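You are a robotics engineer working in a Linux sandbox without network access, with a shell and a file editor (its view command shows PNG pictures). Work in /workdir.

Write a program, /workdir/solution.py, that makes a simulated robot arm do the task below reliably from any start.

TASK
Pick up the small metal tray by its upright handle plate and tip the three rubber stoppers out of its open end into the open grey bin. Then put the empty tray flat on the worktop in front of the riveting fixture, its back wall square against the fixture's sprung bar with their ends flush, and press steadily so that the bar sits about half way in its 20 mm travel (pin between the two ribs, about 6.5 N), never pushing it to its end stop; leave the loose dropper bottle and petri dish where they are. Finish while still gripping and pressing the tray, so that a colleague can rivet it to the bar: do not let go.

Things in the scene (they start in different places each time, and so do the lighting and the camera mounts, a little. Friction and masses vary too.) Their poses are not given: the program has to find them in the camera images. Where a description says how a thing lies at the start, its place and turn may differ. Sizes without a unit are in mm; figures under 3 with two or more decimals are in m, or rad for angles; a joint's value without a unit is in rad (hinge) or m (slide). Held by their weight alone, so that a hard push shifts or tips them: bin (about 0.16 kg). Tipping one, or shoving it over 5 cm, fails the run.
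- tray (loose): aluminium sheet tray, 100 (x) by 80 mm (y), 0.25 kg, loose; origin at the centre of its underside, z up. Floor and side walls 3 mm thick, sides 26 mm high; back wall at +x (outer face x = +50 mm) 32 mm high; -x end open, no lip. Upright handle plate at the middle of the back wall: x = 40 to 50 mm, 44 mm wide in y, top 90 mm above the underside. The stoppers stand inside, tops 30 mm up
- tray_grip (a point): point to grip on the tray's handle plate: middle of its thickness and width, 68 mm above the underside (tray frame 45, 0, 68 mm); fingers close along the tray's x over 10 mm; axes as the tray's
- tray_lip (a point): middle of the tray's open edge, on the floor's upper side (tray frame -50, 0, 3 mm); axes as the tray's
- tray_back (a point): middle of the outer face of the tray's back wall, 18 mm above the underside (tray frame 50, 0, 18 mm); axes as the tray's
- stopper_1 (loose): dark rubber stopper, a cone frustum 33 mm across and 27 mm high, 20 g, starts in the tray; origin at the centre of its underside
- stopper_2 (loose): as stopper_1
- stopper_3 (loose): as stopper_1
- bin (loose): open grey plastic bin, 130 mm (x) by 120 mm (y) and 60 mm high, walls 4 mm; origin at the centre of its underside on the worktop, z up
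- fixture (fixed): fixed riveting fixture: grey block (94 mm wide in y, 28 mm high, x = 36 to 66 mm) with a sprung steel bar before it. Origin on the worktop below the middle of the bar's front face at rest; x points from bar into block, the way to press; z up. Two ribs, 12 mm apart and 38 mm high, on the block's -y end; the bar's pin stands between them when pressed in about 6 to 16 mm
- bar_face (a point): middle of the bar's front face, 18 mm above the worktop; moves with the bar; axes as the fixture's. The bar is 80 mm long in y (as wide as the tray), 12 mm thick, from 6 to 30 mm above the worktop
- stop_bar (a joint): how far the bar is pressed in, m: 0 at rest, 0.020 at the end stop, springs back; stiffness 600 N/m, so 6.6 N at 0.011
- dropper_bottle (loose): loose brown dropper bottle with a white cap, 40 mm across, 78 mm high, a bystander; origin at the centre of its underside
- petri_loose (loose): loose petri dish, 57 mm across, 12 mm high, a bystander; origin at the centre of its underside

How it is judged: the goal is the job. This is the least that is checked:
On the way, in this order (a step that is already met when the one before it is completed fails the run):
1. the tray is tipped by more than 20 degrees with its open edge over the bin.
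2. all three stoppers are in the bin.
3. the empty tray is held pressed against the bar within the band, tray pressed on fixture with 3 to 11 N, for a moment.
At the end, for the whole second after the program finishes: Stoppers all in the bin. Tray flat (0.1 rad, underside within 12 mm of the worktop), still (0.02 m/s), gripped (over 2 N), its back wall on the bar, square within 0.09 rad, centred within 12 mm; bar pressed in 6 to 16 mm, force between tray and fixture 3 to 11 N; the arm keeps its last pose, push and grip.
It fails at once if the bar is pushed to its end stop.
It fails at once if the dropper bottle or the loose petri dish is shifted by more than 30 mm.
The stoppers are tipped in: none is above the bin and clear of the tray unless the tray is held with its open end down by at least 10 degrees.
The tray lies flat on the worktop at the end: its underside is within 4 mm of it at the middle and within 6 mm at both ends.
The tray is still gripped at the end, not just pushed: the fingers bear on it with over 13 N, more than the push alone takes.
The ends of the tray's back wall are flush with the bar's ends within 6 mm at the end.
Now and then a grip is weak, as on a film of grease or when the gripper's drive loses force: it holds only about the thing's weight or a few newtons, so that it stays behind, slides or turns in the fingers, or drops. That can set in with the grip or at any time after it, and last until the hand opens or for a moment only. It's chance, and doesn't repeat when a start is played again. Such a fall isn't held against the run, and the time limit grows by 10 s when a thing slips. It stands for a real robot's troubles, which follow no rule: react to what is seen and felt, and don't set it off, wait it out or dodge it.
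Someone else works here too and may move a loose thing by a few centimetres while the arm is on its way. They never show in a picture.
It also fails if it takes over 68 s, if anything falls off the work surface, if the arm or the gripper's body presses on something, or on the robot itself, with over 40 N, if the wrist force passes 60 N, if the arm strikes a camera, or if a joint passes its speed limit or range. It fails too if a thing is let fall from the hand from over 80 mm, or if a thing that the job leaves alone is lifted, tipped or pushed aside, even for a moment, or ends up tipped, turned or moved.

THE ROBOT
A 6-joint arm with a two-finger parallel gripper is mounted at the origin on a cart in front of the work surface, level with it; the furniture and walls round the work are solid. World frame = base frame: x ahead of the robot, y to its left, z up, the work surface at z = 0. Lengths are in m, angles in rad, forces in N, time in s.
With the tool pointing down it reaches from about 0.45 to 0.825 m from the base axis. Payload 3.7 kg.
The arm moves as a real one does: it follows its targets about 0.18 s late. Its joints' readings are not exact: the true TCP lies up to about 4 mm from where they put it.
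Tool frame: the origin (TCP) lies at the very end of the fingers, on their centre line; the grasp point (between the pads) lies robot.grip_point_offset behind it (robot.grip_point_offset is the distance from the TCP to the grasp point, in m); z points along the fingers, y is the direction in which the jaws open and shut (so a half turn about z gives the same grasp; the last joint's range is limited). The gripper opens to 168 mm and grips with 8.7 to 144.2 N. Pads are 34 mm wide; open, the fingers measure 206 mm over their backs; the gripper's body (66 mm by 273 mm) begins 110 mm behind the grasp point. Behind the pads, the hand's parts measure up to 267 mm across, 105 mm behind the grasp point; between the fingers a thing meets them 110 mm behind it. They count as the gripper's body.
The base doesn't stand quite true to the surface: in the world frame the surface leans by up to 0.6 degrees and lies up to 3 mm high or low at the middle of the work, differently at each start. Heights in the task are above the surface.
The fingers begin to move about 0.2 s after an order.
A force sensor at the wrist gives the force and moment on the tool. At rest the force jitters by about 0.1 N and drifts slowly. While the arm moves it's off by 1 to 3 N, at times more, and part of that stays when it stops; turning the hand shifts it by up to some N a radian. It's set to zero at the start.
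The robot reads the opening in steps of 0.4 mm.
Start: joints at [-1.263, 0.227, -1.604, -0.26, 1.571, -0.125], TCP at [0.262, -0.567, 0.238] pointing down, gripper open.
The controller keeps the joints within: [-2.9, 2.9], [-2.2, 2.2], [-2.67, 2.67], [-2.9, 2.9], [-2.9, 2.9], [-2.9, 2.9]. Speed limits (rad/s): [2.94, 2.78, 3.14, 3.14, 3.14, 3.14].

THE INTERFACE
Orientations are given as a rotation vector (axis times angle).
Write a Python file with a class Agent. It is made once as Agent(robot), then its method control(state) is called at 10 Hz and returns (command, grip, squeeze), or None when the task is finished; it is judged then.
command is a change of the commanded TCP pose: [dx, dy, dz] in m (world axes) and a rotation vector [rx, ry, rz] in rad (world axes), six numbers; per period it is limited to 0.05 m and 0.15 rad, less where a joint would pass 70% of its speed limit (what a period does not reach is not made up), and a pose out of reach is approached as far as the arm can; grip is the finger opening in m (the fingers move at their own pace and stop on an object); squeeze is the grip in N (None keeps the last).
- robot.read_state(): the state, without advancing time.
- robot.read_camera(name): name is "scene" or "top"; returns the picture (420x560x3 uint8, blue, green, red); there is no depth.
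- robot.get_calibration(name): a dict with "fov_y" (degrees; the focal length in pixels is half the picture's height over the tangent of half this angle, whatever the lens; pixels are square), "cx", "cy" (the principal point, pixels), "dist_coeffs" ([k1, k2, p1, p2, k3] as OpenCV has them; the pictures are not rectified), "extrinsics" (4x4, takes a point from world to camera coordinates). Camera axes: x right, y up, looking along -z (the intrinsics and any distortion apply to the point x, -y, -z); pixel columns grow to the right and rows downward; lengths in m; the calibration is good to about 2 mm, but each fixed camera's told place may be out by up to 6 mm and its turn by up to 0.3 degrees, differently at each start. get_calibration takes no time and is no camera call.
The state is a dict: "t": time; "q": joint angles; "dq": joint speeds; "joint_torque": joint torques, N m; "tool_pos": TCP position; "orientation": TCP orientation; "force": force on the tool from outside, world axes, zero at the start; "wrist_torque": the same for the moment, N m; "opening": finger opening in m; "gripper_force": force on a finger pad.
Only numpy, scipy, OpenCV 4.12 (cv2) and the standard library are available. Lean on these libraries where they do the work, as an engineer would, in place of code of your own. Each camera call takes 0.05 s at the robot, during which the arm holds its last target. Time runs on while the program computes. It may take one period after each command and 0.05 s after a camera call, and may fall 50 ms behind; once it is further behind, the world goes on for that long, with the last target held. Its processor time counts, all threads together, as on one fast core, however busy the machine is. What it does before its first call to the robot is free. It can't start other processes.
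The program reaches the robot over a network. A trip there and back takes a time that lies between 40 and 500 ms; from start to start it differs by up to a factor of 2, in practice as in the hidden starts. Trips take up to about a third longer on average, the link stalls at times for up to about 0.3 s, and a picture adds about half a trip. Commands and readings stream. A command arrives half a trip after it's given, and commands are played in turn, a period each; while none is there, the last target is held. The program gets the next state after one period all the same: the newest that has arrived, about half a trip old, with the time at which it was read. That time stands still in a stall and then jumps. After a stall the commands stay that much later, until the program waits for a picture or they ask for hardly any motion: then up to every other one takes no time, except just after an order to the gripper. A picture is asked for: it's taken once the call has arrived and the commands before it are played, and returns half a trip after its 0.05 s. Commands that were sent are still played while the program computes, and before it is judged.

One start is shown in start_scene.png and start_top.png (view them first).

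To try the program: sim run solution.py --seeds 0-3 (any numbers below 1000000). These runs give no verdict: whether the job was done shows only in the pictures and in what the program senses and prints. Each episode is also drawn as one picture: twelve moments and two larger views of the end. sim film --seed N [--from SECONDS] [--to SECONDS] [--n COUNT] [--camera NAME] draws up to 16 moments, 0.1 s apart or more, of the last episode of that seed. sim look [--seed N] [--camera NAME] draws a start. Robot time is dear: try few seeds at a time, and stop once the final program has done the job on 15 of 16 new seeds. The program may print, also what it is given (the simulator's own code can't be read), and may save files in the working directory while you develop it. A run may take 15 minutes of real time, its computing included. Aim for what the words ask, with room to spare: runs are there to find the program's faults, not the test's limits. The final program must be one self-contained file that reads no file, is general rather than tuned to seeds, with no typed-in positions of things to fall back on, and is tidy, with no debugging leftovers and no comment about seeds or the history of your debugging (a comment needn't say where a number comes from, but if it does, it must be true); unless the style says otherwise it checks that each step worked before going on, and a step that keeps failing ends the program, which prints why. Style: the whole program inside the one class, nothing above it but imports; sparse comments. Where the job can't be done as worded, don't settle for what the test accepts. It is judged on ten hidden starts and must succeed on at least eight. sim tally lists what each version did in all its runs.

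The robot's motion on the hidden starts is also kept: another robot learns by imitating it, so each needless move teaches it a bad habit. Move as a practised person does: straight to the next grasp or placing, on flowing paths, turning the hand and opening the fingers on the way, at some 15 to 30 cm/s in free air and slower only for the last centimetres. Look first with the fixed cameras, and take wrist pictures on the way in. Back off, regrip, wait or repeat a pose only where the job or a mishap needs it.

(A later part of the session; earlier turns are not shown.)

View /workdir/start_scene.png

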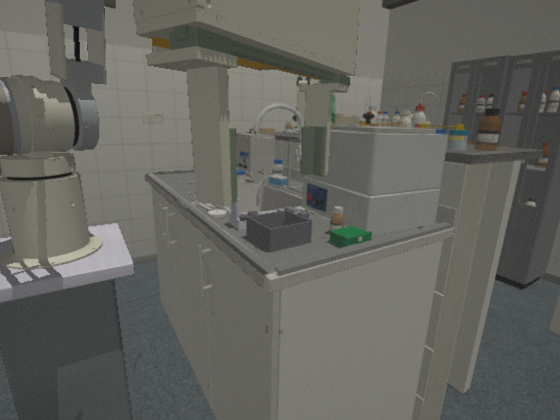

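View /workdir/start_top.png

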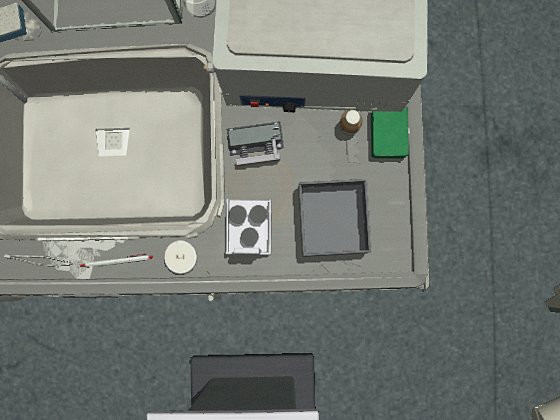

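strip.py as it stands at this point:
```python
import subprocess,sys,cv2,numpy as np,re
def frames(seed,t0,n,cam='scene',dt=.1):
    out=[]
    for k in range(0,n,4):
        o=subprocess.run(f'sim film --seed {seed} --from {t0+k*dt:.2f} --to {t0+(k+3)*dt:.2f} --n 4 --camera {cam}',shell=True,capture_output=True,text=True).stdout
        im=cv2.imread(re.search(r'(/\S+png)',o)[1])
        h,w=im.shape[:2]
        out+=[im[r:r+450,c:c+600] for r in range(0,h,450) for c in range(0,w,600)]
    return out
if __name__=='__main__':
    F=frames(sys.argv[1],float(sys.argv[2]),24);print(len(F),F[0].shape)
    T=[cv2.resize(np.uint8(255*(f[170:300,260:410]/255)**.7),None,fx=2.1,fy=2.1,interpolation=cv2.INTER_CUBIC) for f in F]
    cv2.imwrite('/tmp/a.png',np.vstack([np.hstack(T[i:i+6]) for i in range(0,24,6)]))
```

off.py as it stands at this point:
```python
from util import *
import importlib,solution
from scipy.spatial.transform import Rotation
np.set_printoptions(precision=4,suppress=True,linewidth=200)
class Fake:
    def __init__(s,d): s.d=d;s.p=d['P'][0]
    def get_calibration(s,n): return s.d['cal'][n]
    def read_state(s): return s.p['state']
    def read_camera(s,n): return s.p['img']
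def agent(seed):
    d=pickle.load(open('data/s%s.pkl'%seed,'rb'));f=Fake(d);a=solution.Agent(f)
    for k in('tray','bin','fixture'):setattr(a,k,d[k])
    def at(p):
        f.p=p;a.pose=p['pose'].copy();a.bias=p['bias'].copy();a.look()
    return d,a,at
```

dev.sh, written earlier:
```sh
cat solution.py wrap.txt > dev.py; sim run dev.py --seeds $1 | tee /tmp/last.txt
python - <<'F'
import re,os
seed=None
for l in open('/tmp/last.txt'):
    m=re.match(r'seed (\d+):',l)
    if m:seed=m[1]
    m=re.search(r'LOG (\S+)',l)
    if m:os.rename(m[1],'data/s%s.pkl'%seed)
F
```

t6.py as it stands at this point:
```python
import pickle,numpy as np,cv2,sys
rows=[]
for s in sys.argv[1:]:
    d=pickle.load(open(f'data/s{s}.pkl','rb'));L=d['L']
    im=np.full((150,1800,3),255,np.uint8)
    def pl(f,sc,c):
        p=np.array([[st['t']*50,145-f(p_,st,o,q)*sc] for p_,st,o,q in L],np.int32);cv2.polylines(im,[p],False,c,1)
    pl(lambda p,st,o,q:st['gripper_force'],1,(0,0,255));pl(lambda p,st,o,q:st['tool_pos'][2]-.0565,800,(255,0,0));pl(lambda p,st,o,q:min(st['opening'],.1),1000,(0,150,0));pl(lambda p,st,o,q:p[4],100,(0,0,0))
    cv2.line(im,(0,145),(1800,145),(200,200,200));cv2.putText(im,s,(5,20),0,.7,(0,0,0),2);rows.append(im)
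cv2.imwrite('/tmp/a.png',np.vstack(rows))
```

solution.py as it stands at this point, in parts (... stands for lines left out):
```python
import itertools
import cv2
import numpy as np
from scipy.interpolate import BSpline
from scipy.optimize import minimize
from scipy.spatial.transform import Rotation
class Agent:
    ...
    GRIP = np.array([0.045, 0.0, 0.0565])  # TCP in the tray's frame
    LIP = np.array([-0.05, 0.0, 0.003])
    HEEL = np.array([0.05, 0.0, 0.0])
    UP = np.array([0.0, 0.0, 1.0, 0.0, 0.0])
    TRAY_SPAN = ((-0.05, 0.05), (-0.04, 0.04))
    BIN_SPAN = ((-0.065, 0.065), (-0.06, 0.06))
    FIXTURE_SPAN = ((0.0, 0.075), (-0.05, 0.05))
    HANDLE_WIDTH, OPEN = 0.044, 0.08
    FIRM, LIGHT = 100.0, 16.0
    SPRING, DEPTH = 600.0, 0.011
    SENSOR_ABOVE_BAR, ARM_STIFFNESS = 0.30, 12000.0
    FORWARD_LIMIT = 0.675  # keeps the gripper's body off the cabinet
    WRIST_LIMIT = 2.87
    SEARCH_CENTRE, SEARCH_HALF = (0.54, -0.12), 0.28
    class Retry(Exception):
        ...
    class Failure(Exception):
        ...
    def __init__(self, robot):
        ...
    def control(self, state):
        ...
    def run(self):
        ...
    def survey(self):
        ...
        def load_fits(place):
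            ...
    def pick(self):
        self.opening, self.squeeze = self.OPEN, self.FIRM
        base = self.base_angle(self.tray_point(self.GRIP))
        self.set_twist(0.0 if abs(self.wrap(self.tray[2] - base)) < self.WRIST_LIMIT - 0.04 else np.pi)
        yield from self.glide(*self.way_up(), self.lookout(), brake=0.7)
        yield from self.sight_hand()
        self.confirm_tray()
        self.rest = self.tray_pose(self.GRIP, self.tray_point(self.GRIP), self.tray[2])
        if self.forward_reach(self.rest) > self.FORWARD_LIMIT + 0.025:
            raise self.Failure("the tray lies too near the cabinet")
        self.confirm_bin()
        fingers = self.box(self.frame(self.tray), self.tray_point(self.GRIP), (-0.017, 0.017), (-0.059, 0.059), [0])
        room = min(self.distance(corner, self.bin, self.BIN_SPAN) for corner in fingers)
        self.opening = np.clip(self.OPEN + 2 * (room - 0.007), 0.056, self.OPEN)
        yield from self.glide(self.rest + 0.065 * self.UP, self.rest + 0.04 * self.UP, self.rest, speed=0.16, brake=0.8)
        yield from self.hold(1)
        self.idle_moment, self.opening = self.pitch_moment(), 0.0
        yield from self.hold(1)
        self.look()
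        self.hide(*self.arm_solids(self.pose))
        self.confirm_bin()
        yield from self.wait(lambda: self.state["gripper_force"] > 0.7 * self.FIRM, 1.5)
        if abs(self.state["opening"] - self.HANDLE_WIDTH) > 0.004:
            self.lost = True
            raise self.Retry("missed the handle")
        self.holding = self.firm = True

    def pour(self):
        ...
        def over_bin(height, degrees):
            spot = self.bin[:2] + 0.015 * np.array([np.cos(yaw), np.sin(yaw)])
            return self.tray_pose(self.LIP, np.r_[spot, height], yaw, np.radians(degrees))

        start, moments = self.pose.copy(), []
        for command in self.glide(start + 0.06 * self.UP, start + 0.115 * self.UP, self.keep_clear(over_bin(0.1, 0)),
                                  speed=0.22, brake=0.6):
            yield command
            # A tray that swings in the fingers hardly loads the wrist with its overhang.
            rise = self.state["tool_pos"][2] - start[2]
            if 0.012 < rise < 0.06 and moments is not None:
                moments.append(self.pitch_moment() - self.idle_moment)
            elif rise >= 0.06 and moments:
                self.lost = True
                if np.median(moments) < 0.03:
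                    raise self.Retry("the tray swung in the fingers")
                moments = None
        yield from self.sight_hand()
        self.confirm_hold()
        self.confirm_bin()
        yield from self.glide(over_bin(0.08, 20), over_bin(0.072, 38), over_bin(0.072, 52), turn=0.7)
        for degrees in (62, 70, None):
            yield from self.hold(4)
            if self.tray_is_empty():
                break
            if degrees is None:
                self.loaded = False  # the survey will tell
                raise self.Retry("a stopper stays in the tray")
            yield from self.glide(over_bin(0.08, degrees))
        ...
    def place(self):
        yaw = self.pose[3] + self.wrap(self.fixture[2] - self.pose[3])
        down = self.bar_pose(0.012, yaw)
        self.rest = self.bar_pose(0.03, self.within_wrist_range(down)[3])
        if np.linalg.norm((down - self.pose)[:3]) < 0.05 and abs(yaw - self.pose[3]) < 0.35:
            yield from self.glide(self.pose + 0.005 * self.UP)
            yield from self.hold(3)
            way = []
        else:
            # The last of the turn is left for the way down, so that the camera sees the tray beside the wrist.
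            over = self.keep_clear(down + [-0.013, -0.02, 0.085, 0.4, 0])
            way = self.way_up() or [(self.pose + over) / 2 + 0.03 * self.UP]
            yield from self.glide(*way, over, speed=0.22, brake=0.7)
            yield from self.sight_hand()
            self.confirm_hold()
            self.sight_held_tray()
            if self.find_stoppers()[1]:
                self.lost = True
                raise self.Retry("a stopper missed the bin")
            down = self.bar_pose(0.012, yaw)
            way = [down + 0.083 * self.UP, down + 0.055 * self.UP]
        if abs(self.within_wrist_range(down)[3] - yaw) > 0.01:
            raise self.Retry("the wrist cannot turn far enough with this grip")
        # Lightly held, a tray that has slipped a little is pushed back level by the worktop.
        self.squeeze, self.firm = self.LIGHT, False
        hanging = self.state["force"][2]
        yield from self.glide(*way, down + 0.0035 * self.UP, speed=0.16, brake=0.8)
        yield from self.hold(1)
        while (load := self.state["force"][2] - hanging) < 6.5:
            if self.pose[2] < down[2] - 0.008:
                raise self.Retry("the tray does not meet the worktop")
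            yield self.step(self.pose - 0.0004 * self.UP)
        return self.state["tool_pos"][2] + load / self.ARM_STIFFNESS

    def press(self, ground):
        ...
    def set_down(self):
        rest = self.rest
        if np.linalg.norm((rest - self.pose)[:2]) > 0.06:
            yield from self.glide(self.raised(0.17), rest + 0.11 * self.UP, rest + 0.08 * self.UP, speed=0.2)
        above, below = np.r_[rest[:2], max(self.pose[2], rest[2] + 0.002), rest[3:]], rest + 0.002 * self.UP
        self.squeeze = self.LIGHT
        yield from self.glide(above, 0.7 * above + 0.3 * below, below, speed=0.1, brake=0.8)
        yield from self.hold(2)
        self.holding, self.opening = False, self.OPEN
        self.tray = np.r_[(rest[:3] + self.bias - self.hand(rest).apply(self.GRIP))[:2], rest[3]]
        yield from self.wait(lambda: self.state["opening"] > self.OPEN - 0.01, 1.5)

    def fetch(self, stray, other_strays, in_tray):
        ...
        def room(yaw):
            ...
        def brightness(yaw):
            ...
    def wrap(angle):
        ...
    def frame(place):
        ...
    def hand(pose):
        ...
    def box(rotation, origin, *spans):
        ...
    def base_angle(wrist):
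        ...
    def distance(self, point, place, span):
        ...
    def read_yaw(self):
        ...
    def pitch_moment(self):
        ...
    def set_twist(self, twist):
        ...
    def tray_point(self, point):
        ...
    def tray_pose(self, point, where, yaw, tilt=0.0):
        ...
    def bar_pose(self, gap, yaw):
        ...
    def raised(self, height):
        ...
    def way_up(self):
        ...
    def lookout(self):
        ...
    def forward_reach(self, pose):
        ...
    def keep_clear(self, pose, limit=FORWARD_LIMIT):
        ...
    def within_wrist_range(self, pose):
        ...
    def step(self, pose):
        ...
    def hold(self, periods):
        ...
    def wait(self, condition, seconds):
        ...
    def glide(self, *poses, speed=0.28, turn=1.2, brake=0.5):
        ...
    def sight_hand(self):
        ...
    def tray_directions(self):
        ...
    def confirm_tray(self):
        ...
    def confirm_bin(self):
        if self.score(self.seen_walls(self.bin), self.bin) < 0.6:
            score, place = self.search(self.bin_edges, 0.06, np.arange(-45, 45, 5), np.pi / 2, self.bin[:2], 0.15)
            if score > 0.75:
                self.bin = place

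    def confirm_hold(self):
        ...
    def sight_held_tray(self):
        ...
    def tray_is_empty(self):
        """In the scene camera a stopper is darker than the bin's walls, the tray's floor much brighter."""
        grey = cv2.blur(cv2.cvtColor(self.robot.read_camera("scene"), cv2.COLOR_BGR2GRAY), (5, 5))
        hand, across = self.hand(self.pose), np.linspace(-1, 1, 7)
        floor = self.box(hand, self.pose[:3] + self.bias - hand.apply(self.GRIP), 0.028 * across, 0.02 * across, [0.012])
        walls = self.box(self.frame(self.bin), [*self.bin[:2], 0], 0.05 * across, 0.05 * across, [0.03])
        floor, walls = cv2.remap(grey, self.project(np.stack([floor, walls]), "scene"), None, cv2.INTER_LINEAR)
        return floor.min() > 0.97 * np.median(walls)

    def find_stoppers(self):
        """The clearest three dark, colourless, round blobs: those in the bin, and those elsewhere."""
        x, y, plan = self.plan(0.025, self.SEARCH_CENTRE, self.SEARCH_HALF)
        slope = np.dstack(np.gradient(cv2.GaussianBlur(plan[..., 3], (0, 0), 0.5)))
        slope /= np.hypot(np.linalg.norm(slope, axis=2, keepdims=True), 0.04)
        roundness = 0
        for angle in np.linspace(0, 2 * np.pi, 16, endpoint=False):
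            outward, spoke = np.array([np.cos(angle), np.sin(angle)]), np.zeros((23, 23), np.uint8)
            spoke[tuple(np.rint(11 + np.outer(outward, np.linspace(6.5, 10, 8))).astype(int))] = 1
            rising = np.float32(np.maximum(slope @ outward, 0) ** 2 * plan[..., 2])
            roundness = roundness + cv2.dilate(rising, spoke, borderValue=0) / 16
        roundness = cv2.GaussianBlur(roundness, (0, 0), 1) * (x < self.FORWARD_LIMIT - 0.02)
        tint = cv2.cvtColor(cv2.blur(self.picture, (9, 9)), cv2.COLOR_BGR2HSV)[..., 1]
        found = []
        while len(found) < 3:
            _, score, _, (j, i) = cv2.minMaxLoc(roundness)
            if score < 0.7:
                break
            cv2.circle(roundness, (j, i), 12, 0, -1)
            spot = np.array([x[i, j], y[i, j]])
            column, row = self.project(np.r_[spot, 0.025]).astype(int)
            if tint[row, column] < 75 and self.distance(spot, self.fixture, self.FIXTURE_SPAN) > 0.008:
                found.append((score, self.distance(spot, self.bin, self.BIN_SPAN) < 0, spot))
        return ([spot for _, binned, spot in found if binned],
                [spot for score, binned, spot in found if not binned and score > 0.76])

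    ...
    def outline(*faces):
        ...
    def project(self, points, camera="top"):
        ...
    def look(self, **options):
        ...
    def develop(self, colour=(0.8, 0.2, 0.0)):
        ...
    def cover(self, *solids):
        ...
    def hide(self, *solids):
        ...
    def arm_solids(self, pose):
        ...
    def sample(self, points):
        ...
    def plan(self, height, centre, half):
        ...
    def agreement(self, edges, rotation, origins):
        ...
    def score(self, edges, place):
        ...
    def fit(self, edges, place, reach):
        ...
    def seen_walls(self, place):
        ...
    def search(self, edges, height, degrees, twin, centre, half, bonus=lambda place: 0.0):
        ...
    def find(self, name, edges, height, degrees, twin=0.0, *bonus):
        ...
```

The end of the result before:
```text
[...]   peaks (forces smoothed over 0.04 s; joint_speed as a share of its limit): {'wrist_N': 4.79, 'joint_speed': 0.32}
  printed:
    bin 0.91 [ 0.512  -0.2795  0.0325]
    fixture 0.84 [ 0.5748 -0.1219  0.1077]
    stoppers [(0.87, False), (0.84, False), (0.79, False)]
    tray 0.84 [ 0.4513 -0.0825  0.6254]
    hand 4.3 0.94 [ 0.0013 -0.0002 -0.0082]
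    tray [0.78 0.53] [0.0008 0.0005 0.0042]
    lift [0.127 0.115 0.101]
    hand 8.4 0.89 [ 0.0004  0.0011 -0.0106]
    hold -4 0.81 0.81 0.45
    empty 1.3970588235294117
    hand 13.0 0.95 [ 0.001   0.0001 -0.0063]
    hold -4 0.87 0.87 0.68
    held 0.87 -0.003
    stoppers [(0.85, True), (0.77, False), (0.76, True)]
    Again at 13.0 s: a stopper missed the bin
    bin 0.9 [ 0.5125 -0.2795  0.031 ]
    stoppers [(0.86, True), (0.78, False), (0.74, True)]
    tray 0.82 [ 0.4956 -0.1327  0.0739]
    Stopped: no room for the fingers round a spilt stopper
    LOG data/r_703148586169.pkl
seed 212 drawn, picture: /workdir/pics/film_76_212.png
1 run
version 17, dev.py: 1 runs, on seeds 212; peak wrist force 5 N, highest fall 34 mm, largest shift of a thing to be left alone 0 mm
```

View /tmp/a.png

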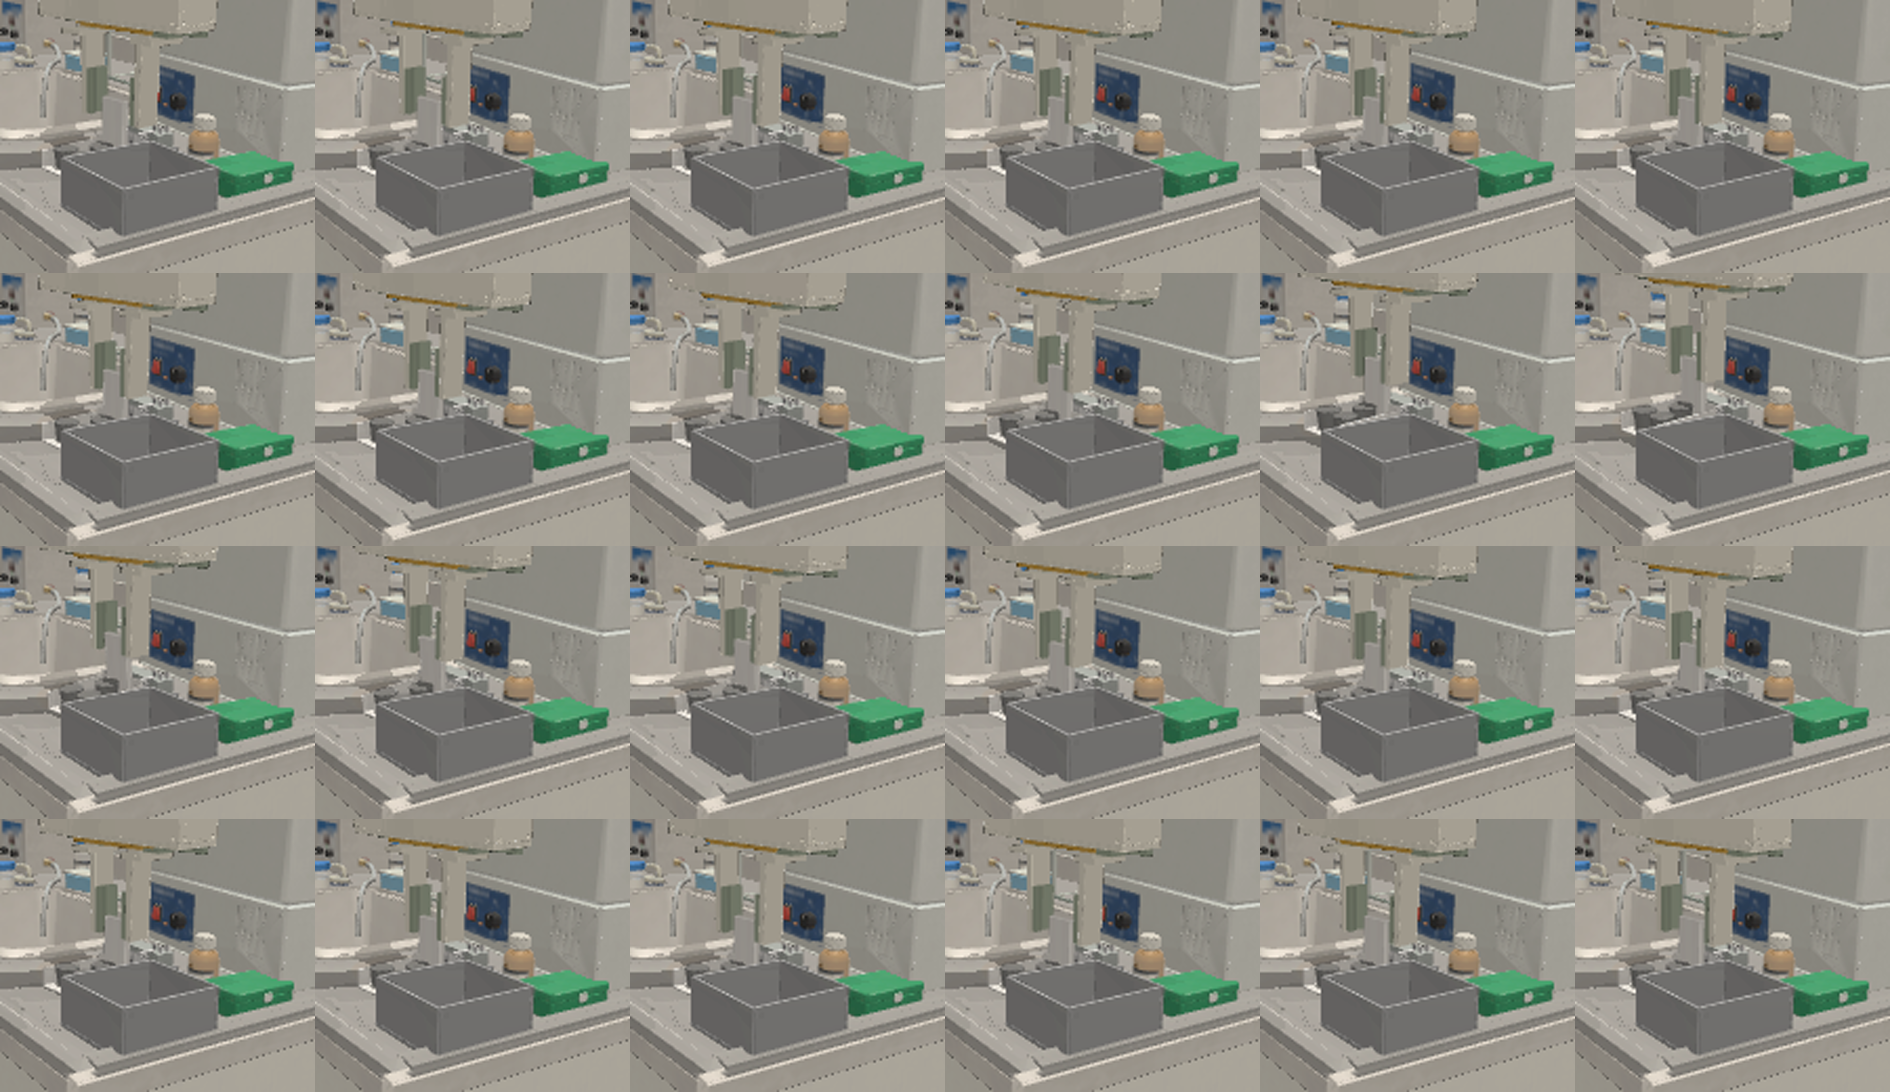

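```bash
cd /workdir && cat > t7.py <<'E'
from strip import *
import pickle
rows=[]
for s in range(36,44):
    L=pickle.load(open(f'data/s{s}.pkl','rb'))['L']
    t=[st['t'] for p,st,o,q in L if p[4]>.6][0]+.3
    F=frames(s,round(t,1),12)
    r=np.hstack([cv2.resize(np.uint8(255*(f[170:280,275:365]/255)**.7),None,fx=1.8,fy=1.8,interpolation=cv2.INTER_CUBIC) for f in F])
    cv2.putText(r,f'{s} {t:.1f}',(5,20),0,.6,(0,255,255),2);rows.append(r)
cv2.imwrite('/tmp/a.png',np.vstack(rows))
E
python t7.py
```

View /tmp/a.png

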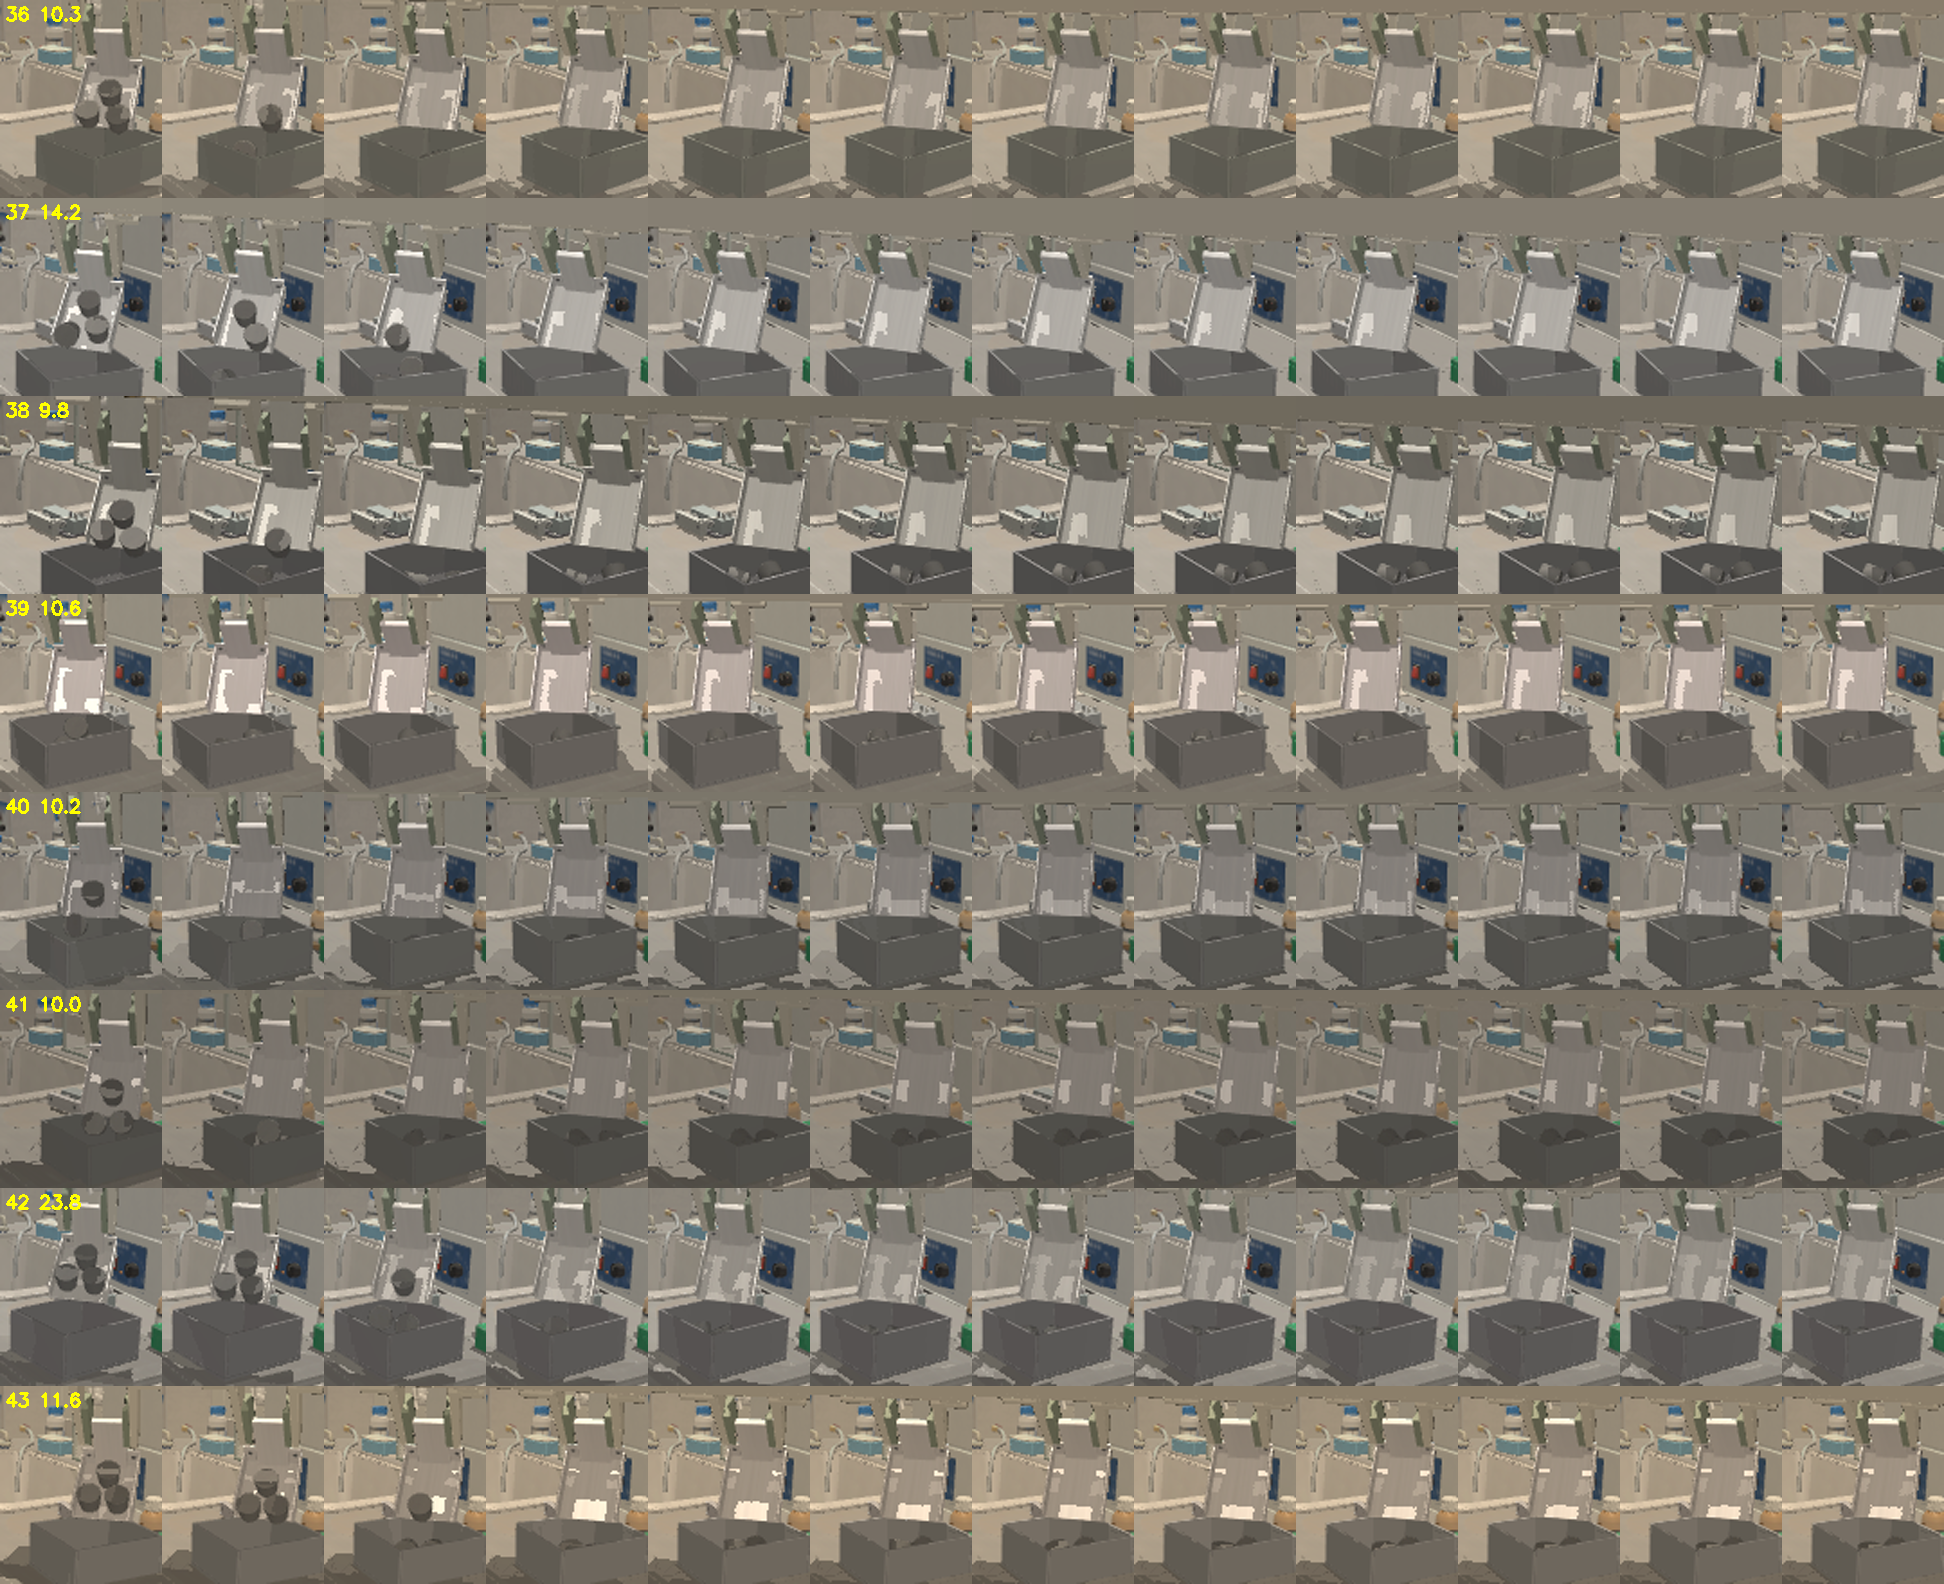

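```bash
cd /workdir && cat > t8.py <<'E'
from off import *
A=solution.Agent
for s in [14,15,18,19,20,21,22,25,30,31,32,33,34,35,36,37,42,212]:
    try:L=pickle.load(open(f'data/s{s}.pkl','rb'))['L']
    except: continue
    o=[]
    for a in (.2,.4,.55,.7,.85):
        r=[(p,st['t']) for p,st,_,q in L if p[4]>a]
        if r: p,t=r[0];o.append('%.0f° %.0fmm %.1fs'%(np.degrees(p[4]),1e3*(p[2]+A.hand(p).apply(A.LIP-A.GRIP)[2]),t))
    print(s,o,sorted({q for *_,q in L}))
E
python t8.py
```

```text
14 ['15° 85mm 9.3s', '26° 76mm 9.6s', '34° 73mm 9.8s', '42° 71mm 10.0s', '50° 72mm 10.3s'] [100.0]
15 ['15° 85mm 9.1s', '26° 76mm 9.4s', '34° 73mm 9.6s', '42° 71mm 9.8s', '50° 72mm 10.1s'] [100.0]
18 ['15° 85mm 8.9s', '26° 76mm 9.2s', '34° 73mm 9.4s', '42° 71mm 9.6s', '50° 72mm 9.9s'] [65.0]
19 ['15° 85mm 8.8s', '26° 76mm 9.1s', '34° 73mm 9.2s', '42° 71mm 9.4s', '50° 72mm 9.8s'] [65.0]
20 ['15° 85mm 9.4s', '26° 76mm 9.7s', '34° 73mm 9.9s', '42° 71mm 10.2s', '50° 72mm 10.4s'] [14.0, 65.0]
21 ['15° 85mm 11.1s', '26° 76mm 11.4s', '34° 73mm 11.6s', '42° 71mm 11.8s', '50° 72mm 12.1s'] [65.0]
22 ['15° 85mm 8.6s', '26° 76mm 8.9s', '34° 73mm 9.1s', '42° 71mm 9.3s', '50° 72mm 9.7s'] [65.0]
25 ['15° 85mm 9.7s', '26° 76mm 10.0s', '34° 73mm 10.2s', '42° 71mm 10.4s', '50° 72mm 10.7s'] [65.0]
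30 ['15° 85mm 16.6s', '26° 76mm 16.9s', '34° 73mm 17.1s', '42° 71mm 17.3s', '50° 72mm 17.6s'] [14.0, 65.0]
31 ['15° 85mm 18.1s', '26° 76mm 18.4s', '34° 73mm 18.6s', '42° 71mm 18.8s', '50° 72mm 19.1s'] [65.0]
32 ['15° 85mm 8.9s', '26° 76mm 9.2s', '34° 73mm 9.4s', '42° 71mm 9.6s', '50° 72mm 9.9s'] [16.0, 100.0]
33 ['15° 85mm 10.3s', '26° 76mm 10.6s', '34° 73mm 10.8s', '42° 71mm 11.0s', '50° 72mm 11.3s'] [14.0, 65.0]
34 ['15° 85mm 8.7s', '26° 76mm 9.0s', '34° 73mm 9.2s', '42° 71mm 9.4s', '50° 72mm 9.7s'] [14.0, 65.0]
35 ['15° 85mm 17.2s', '26° 76mm 17.5s', '34° 73mm 17.7s', '42° 71mm 17.9s', '50° 72mm 18.2s'] [16.0, 100.0]
36 ['15° 85mm 9.4s', '26° 76mm 9.7s', '34° 73mm 9.9s', '42° 71mm 10.1s', '50° 72mm 10.4s'] [16.0, 100.0]
37 ['15° 85mm 13.3s', '26° 76mm 13.6s', '34° 73mm 13.8s', '42° 71mm 14.0s', '50° 72mm 14.3s'] [16.0, 100.0]
42 ['15° 85mm 22.9s', '26° 76mm 23.2s', '34° 73mm 23.4s', '42° 71mm 23.6s', '50° 72mm 23.9s'] [16.0, 100.0]
212 ['15° 85mm 9.0s', '26° 76mm 9.3s', '34° 73mm 9.5s', '42° 71mm 9.7s', '50° 72mm 10.0s'] [16.0, 100.0]
```

```bash
cd /workdir && cp data/s42.pkl data/old42.pkl; echo "# a" >> debug_solution.py; bash dev.sh 42 | grep -E "seed|peaks|Again|lift|held|AUDIT"; sim tally | tail -1
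cat > t9.py <<'E'
from off import *
d,a,at=agent(212)
for p in d['P'][-2:]:
    at(p);a.hide(*a.arm_solids(a.pose))
    for s in a.find_stoppers()[1]:
        c,r=a.project(np.r_[s,.025]).astype(int);print(s,c,r,cv2.cvtColor(cv2.blur(a.picture,(9,9)),cv2.COLOR_BGR2HSV)[r,c])
        im=cv2.resize(a.picture,None,fx=5,fy=5,interpolation=cv2.INTER_CUBIC);cv2.circle(im,(c*5+2,r*5+2),4,(0,0,255),-1)
cv2.imwrite('/tmp/a.png',im[550:1400,1250:2200])
E
python t9.py
```

View /tmp/a.png

```text
seed 42: ran (25.67 s, 0.84 s of it while the program computed)
  peaks (forces smoothed over 0.04 s; joint_speed as a share of its limit): {'wrist_N': 9.84, 'joint_speed': 0.38}
    lift [0.023 0.044 0.044]
    held 0.72 0.0037
    AUDIT 0.72 heel mm [ 0.2 -0.6] yaw 0.01
seed 42 drawn, picture: /workdir/pics/film_77_42.png
version 18, dev.py: 1 runs, on seeds 42; peak wrist force 10 N, highest fall 41 mm, largest shift of a thing to be left alone 0 mm
[ 0.46  -0.214] 364 243 [27 32 72]
[ 0.642 -0.224] 369 143 [22 42 66]
```

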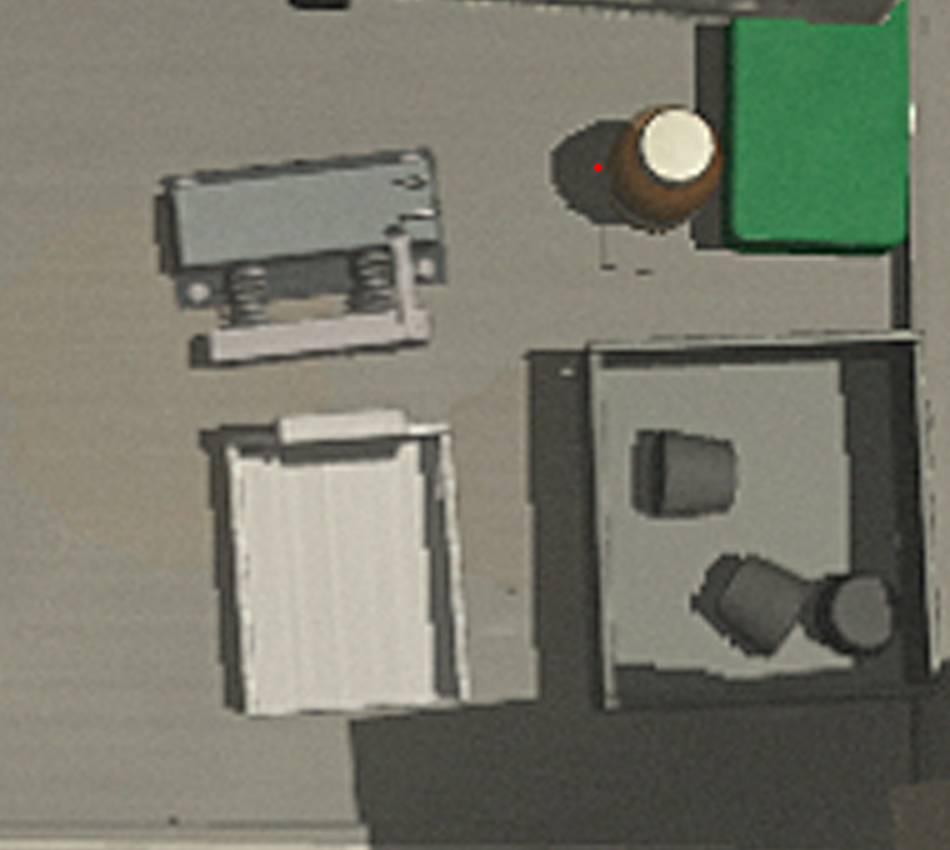

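```bash
cd /workdir && for s in 38 40 39 41 43 36 37; do echo "# $s" >> debug_solution.py; bash dev.sh $s | grep -E "ran|Again"; r=$(sim tally | tail -1); echo $r; f=$(echo $r | grep -oP 'fall \K\d+'); [ $f -gt 70 ] && break; done; sed -i '/^# /d' debug_solution.py
```

```text
seed 38: ran (24.13 s, 0.92 s of it while the program computed)
version 19, dev.py: 1 runs, on seeds 38; peak wrist force 13 N, highest fall 24 mm, largest shift of a thing to be left alone 0 mm
seed 40: ran (24.37 s, 0.82 s of it while the program computed)
version 20, dev.py: 1 runs, on seeds 40; peak wrist force 10 N, highest fall 72 mm, largest shift of a thing to be left alone 0 mm
```

```bash
cd /workdir && cat > t10.py <<'E'
from off import *
import glob,re,io,contextlib
rng=np.random.default_rng(0)
for s in list(range(14,44))+[134,212]:
    d,a,at=agent(s);true=d['bin'].copy()
    for p in d['P']:
        if p.get('where')!='pour': continue
        at(p);a.hide(*a.arm_solids(a.pose));a.bin=true.copy()
        sc=a.score(a.seen_walls(true),true);e=[]
        for k in range(8):
            ang=k*np.pi/4+.3;a.bin=true+np.r_[np.array([np.cos(ang),np.sin(ang)])*rng.uniform(.014,.03),0];a.confirm_bin();e.append(np.linalg.norm(a.bin[:2]-true[:2])*1e3)
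        print(s,'%.2f'%sc,np.round(e),true)
E
python t10.py
cat > t11.py <<'E'
from off import *
src=open('solution.py').read().replace("while len(found) < 3:","while len(found) < 6:").replace("if score < 0.7:","if score < 0.55:").replace("found.append((score,","self.T.append((round(score,2),int(self.distance(spot,self.bin,self.BIN_SPAN)<0),int(tint[row-7:row+8,column-7:column+8].max())));found.append((score,")
ns={};exec(src,ns)
for s in list(range(14,44))+[134,212]:
    d,a,at=agent(s)
    for i,p in enumerate(d['P']):
        if p.get('where') not in('place','survey'): continue
        at(p);a.hide(*a.arm_solids(a.pose));a.T=[];ns['Agent'].find_stoppers(a)
        print(s,p['where'],'in',[t[0] for t in a.T if t[1]],'out',[(t[0],t[2]) for t in a.T if not t[1] and t[0]>.66])
E
python t11.py
```

```text
14 0.89 [1. 1. 1. 1. 1. 1. 1. 1.] [ 0.5075 -0.2793  0.071 ]
15 0.87 [0. 0. 0. 0. 0. 0. 0. 0.] [ 0.5077 -0.27   -0.0491]
16 0.94 [0. 0. 0. 0. 0. 0. 0. 0.] [ 0.5108 -0.2554  0.1056]
17 0.91 [0. 1. 0. 1. 0. 0. 0. 0.] [ 0.4857 -0.2515  0.0019]
18 0.90 [1. 1. 0. 0. 1. 1. 1. 1.] [ 0.4934 -0.2737  0.1018]
19 0.81 [1. 1. 1. 1. 1. 1. 2. 1.] [ 0.4748 -0.2921  0.0082]
20 0.73 [15. 27. 27. 18. 28. 15. 19. 16.] [ 0.4702 -0.2516  0.144 ]
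21 0.81 [2. 2. 2. 2. 2. 2. 2. 2.] [ 0.4701 -0.2243 -0.1174]
22 0.91 [1. 1. 0. 1. 1. 1. 1. 1.] [ 0.487  -0.2475  0.0959]
23 0.75 [21. 29. 22. 21. 24. 30. 29. 21.] [ 0.5445 -0.2552 -0.096 ]
24 0.87 [1. 1. 1. 1. 1. 1. 1. 1.] [ 0.4535 -0.2804 -0.1311]
25 0.78 [1. 1. 1. 1. 1. 1. 1. 1.] [ 0.4662 -0.2149  0.0929]
26 0.95 [0. 0. 0. 0. 0. 0. 0. 0.] [ 0.4982 -0.2595  0.1009]
27 0.58 [0. 0. 0. 0. 0. 0. 0. 0.] [ 0.5136 -0.292  -0.0948]
28 0.93 [0. 0. 0. 0. 0. 0. 0. 0.] [ 0.5086 -0.2844  0.1359]
29 0.94 [0. 0. 0. 0. 0. 0. 0. 0.] [ 0.5033 -0.2161 -0.0306]
30 0.92 [0. 0. 0. 0. 0. 0. 0. 0.] [ 0.5035 -0.2924 -0.1142]
31 0.82 [0. 0. 0. 0. 2. 2. 0. 0.] [ 0.4832 -0.2557 -0.0932]
32 0.95 [0. 0. 0. 0. 0. 0. 0. 0.] [ 0.5156 -0.2428  0.0473]
33 0.95 [0. 0. 0. 0. 0. 0. 0. 0.] [ 0.5124 -0.2417  0.0619]
34 0.74 [20. 21. 22. 30. 26. 19. 18. 28.] [ 0.4767 -0.1809  0.1194]
35 0.93 [1. 1. 1. 1. 1. 1. 1. 1.] [ 0.5026 -0.3125  0.1133]
36 0.91 [0. 0. 0. 0. 0. 0. 0. 0.] [ 0.507  -0.2934  0.1095]
37 0.92 [1. 1. 1. 1. 1. 1. 1. 0.] [ 0.476  -0.2803 -0.1371]
38 0.93 [0. 0. 0. 0. 0. 0. 0. 0.] [ 0.4984 -0.3122 -0.0049]
39 0.80 [ 2.  2.  1.  1.  2.  2. 11. 11.] [ 0.4885 -0.2349 -0.0811]
40 0.91 [0. 0. 0. 0. 0. 0. 0. 0.] [ 0.5129 -0.2399 -0.0524]
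41 0.90 [0. 1. 0. 1. 1. 0. 1. 1.] [ 0.5166 -0.3004 -0.0459]
42 0.87 [1. 1. 1. 1. 1. 1. 1. 1.] [ 0.5017 -0.2487  0.0816]
43 0.94 [0. 0. 0. 0. 0. 0. 0. 0.] [ 0.513  -0.2804 -0.0479]
134 0.92 [7. 1. 0. 1. 0. 8. 1. 0.] [ 0.468  -0.3202  0.0515]
212 0.82 [1. 0. 1. 1. 0. 1. 1. 1.] [ 0.5125 -0.2795  0.031 ]
14 survey in [0.55] out [(0.9, 26), (0.88, 26), (0.85, 26)]
14 place in [0.83, 0.58] out []
15 survey in [0.64, 0.58] out [(0.94, 24), (0.93, 25), (0.91, 26)]
15 place in [0.87, 0.76, 0.69, 0.63, 0.58] out []
16 survey in [] out [(0.93, 23), (0.92, 23), (0.91, 23)]
16 place in [0.86, 0.82, 0.77, 0.59] out []
17 survey in [] out [(0.95, 39), (0.94, 41), (0.9, 41)]
17 place in [0.86, 0.82, 0.7, 0.68] out []
18 survey in [] out [(0.96, 28), (0.95, 27), (0.94, 27)]
18 place in [0.9, 0.81, 0.72] out []
19 survey in [0.62, 0.61] out [(0.96, 23), (0.95, 23), (0.94, 23)]
19 place in [0.87, 0.85, 0.69, 0.62, 0.58] out []
20 survey in [0.6] out [(0.96, 23), (0.96, 23), (0.96, 24)]
20 place in [] out [(0.7, 26)]
21 survey in [0.65] out [(0.91, 19), (0.87, 18), (0.85, 18), (0.74, 84)]
21 place in [0.95, 0.76, 0.71, 0.65, 0.62] out []
22 survey in [0.59, 0.58] out [(0.96, 29), (0.94, 29), (0.92, 29)]
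22 place in [0.86, 0.84, 0.82, 0.6, 0.55] out [(0.67, 34)]
23 survey in [] out [(0.9, 34), (0.89, 34), (0.87, 34)]
23 place in [0.88, 0.79, 0.7, 0.57] out []
24 survey in [] out [(0.93, 18), (0.91, 24), (0.89, 19), (0.71, 102)]
24 survey in [0.55] out [(0.93, 17), (0.85, 18), (0.82, 19), (0.72, 99)]
24 place in [0.95, 0.81, 0.8, 0.65] out []
25 survey in [0.63, 0.59] out [(0.79, 23), (0.75, 24), (0.75, 23), (0.71, 33)]
25 place in [0.81, 0.73, 0.68, 0.56] out []
26 survey in [] out [(0.95, 14), (0.93, 15), (0.93, 15)]
26 place in [0.89, 0.82, 0.77] out []
27 survey in [0.61] out [(0.94, 23), (0.92, 23), (0.92, 23)]
27 place in [0.89, 0.76, 0.62, 0.61] out []
28 survey in [0.58] out [(0.94, 10), (0.92, 11), (0.87, 13), (0.73, 104)]
28 place in [0.88, 0.76, 0.71, 0.63] out []
29 survey in [] out [(0.96, 29), (0.96, 29), (0.95, 29)]
29 place in [0.92, 0.9, 0.88] out []
30 survey in [] out [(0.93, 15), (0.87, 15), (0.84, 15)]
30 survey in [] out [(0.93, 16), (0.91, 14), (0.83, 14)]
30 place in [0.86, 0.75, 0.73] out []
31 survey in [0.62] out [(0.93, 24), (0.91, 24), (0.89, 25), (0.76, 116)]
31 survey in [0.63] out [(0.89, 31), (0.82, 25), (0.77, 25), (0.76, 116)]
31 place in [0.88, 0.73, 0.69, 0.64, 0.62] out []
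32 survey in [] out [(0.95, 12), (0.94, 12), (0.94, 10)]
32 place in [0.86, 0.83, 0.65] out []
33 survey in [0.63] out [(0.92, 9), (0.9, 9), (0.89, 9)]
33 place in [0.75, 0.75, 0.63, 0.62, 0.62] out []
33 survey in [0.75, 0.74, 0.63, 0.62, 0.61] out []
34 survey in [0.55] out [(0.95, 30), (0.94, 29), (0.94, 29), (0.73, 90)]
34 place in [0.84, 0.81, 0.73, 0.57] out []
34 survey in [0.88, 0.81, 0.74] out [(0.72, 89)]
34 survey in [0.86, 0.81, 0.74] out []
35 survey in [0.57] out [(0.93, 23), (0.92, 23), (0.89, 24)]
35 survey in [] out [(0.87, 23), (0.84, 23), (0.71, 30)]
35 place in [0.81, 0.65] out []
36 survey in [] out [(0.94, 30), (0.93, 30), (0.89, 32)]
36 place in [0.86, 0.85, 0.71, 0.63, 0.58] out []
37 survey in [] out [(0.94, 21), (0.94, 21), (0.93, 21)]
37 place in [0.87, 0.83, 0.83] out []
38 survey in [] out [(0.95, 20), (0.94, 18), (0.91, 19)]
38 place in [0.81, 0.79, 0.68, 0.58, 0.58] out []
39 survey in [] out [(0.95, 23), (0.94, 23), (0.93, 23)]
39 place in [0.96, 0.87, 0.61] out []
40 survey in [0.55] out [(0.94, 19), (0.94, 19), (0.91, 19)]
40 place in [0.81, 0.76, 0.74] out []
41 survey in [] out [(0.96, 23), (0.95, 23), (0.92, 23)]
41 place in [0.93, 0.76, 0.74, 0.6, 0.55] out []
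42 survey in [0.63] out [(0.93, 16), (0.93, 16), (0.87, 16), (0.72, 84)]
42 place in [0.93, 0.8, 0.74, 0.56] out []
43 survey in [] out [(0.96, 39), (0.95, 39), (0.94, 39)]
43 place in [0.89, 0.84, 0.79] out []
134 survey in [0.62, 0.6] out [(0.96, 34), (0.94, 31), (0.86, 37)]
134 place in [0.82, 0.72, 0.59] out []
212 survey in [0.67, 0.65] out [(0.87, 28), (0.84, 28), (0.79, 28), (0.78, 91)]
212 place in [0.85, 0.76, 0.65, 0.61] out [(0.77, 33)]
212 survey in [0.86, 0.74, 0.65, 0.61] out [(0.78, 90)]
```

```bash
cd /workdir && python - <<'E'
s=open('debug_solution.py').read()
def rep(a,b):
    global s
    assert s.count(a)==1,a
    s=s.replace(a,b)
rep('''        if self.score(self.seen_walls(self.bin), self.bin) < 0.6:
            score, place = self.search(self.bin_edges, 0.06, np.arange(-45, 45, 5), np.pi / 2, self.bin[:2], 0.15)
            print('bin', score, place - self.bin)
            if score > 0.75:
                self.bin = place
''','''        """Follows the bin if it has moved, and returns whether it was seen."""
        before = self.score(self.seen_walls(self.bin), self.bin)
        if before > 0.7:
            return True
        score, place = self.search(self.bin_edges, 0.06, np.arange(-45, 45, 5), np.pi / 2, self.bin[:2], 0.15)
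        print('bin', before, score, place - self.bin)
        if seen := score > max(before, 0.68):
            self.bin = place
        return seen
''')
rep('''            spot = self.bin[:2] + 0.015 * np.array([np.cos(yaw), np.sin(yaw)])
            return self.tray_pose(self.LIP, np.r_[spot, height], yaw, np.radians(degrees))
''','''            return self.tray_pose(self.LIP, np.r_[self.bin[:2], height], yaw, np.radians(degrees))
''')
rep('''        self.confirm_bin()
        yield from self.glide(over_bin(0.08, 20), over_bin(0.072, 38), over_bin(0.072, 52), turn=0.7)
''','''        # The lip dips below the rim to shorten the stoppers' fall, but only into a bin that was just seen.
        low = 0.046 if self.confirm_bin() else 0.072
        yield from self.glide(over_bin(0.08, 20), over_bin(low, 36), over_bin(low, 52), turn=0.7)
''')
rep("over_bin(0.08, degrees)","over_bin(0.072, degrees)")
rep("way = self.way_up() or [(self.pose + over) / 2 + 0.03 * self.UP]","way = self.way_up() or [self.pose + [0, 0, 0.02, 0, -0.3], (self.pose + over) / 2 + 0.03 * self.UP]")
rep("self.glide(self.raised(0.17), rest + 0.11","self.glide(self.raised(0.19), rest + 0.11")
rep("if self.find_stoppers()[1]:","if self.find_stoppers(clear=0.82)[1]:")
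rep("def find_stoppers(self):","def find_stoppers(self, clear=0.76):")
rep("not binned and score > 0.76","not binned and score > clear")
rep('''        tint = cv2.cvtColor(cv2.blur(self.picture, (9, 9)), cv2.COLOR_BGR2HSV)[..., 1]
''','''        # Colour nearby gives away the bottle and its round shadow.
        tint = cv2.dilate(cv2.cvtColor(cv2.blur(self.picture, (9, 9)), cv2.COLOR_BGR2HSV)[..., 1], np.ones((15, 15)))
''')
rep("tint[row, column] < 75","tint[row, column] < 68")
rep('''        floor = self.box(hand, self.pose[:3] + self.bias - hand.apply(self.GRIP), 0.028 * across, 0.02 * across, [0.012])
''','''        origin = self.pose[:3] + self.bias - hand.apply(self.GRIP)
        floor = self.box(hand, origin, 0.028 * across, 0.02 * across, [0.012])
''')
open('debug_solution.py','w').write(s)
E
cat > clean.sh <<'E'
grep -vP "^\s*print\(('|name,)" debug_solution.py > solution.py
E
bash clean.sh; python t10.py | awk '{print}' | cut -c1-60 | grep -E "[0-9][0-9]\. "
cat > t12.py <<'E'
from off import *
import itertools
A=solution.Agent
pts=np.array([[x,y,0] for x in np.linspace(-.05,.05,41) for y in np.linspace(-.04,.04,9)]+[[-.05,y,z] for y in(-.04,.04) for z in(.013,.026)])
def clear(a,P):
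    m=1
    for p0,p1 in zip(P,P[1:]):
      for f in(0,.5):
        p=p0+f*(p1-p0);w=a.hand(p).apply(pts-a.GRIP)+p[:3]
        l=a.frame(a.bin).inv().apply(w-[*a.bin[:2],0])
        h=np.maximum(abs(np.max(abs(l[:,:2])-[.063,.058],axis=1))-.002,0)
        m=min(m,np.hypot(h,np.maximum(l[:,2]-.06,0)).min())
    return round(m*1e3)
for s in list(range(14,44))+[134,212]:
    d,a,at=agent(s);a.bias[:]=0
    yaw=np.arctan2(a.bin[1],a.bin[0])+1.27
    ob=lambda h,g:a.tray_pose(a.LIP,np.r_[a.bin[:2],h],yaw,np.radians(g))
    def run(*w,**k):
        P=[a.pose.copy()]
        for _ in a.glide(*w,**k):P.append(a.pose.copy())
        return P
    a.pose=a.keep_clear(ob(.1,0))
    P=run(ob(.08,20),ob(.046,36),ob(.046,52),turn=.7);low=a.pose.copy()
    lip=[(round(np.degrees(p[4])),round(1e3*(p[2]+a.hand(p).apply(a.LIP-a.GRIP)[2]))) for p in P if .5<p[4]<.8]
    y=a.pose[3]+a.wrap(a.fixture[2]-a.pose[3]);over=a.keep_clear(a.bar_pose(.012,y)+[-.013,-.02,.085,.4,0])
    Q=run(a.pose+[0,0,.02,0,-.3],(a.pose+over)/2+.03*a.UP,over,speed=.22,brake=.7)
    a.pose=low.copy();rest=a.bar_pose(.03,y);R=run(a.raised(.19),rest+.11*a.UP,rest+.08*a.UP,speed=.2)
    print(s,clear(a,P),clear(a,Q),clear(a,R),'reach %.3f'%a.forward_reach(low),lip if s<17 else '')
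E
python t12.py
```

```text
23 0.75 [21. 29. 22. 21. 24. 30. 29. 21.] [ 0.5445 -0.2552 -
39 0.80 [ 2.  2.  1.  1.  2.  2. 11. 11.] [ 0.4885 -0.2349 -
14 10 12 10 reach 0.561 [(30, 58), (34, 53), (38, 49), (42, 47), (45, 46)]
15 11 14 11 reach 0.563 [(30, 58), (34, 53), (38, 49), (42, 47), (45, 46)]
16 10 12 10 reach 0.570 [(30, 58), (34, 53), (38, 49), (42, 47), (45, 46)]
17 11 13 11 reach 0.543 
18 10 12 11 reach 0.547 
19 10 12 11 reach 0.522 
20 10 12 9 reach 0.526 
21 12 15 11 reach 0.532 
22 10 12 10 reach 0.545 
23 12 14 11 reach 0.607 
24 11 14 12 reach 0.500 
25 11 12 10 reach 0.530 
26 10 12 11 reach 0.555 
27 11 14 12 reach 0.565 
28 10 12 10 reach 0.561 
29 12 14 11 reach 0.570 
30 11 14 12 reach 0.554 
31 12 14 12 reach 0.539 
32 11 13 11 reach 0.578 
33 11 13 11 reach 0.575 
34 11 13 10 reach 0.549 
35 10 12 10 reach 0.549 
36 10 12 10 reach 0.558 
37 11 14 12 reach 0.526 
38 10 13 11 reach 0.544 
39 12 14 11 reach 0.550 
40 12 14 12 reach 0.576 
41 11 13 12 reach 0.567 
42 11 12 11 reach 0.561 
43 11 13 11 reach 0.567 
134 10 12 11 reach 0.508 
212 11 13 10 reach 0.567
```

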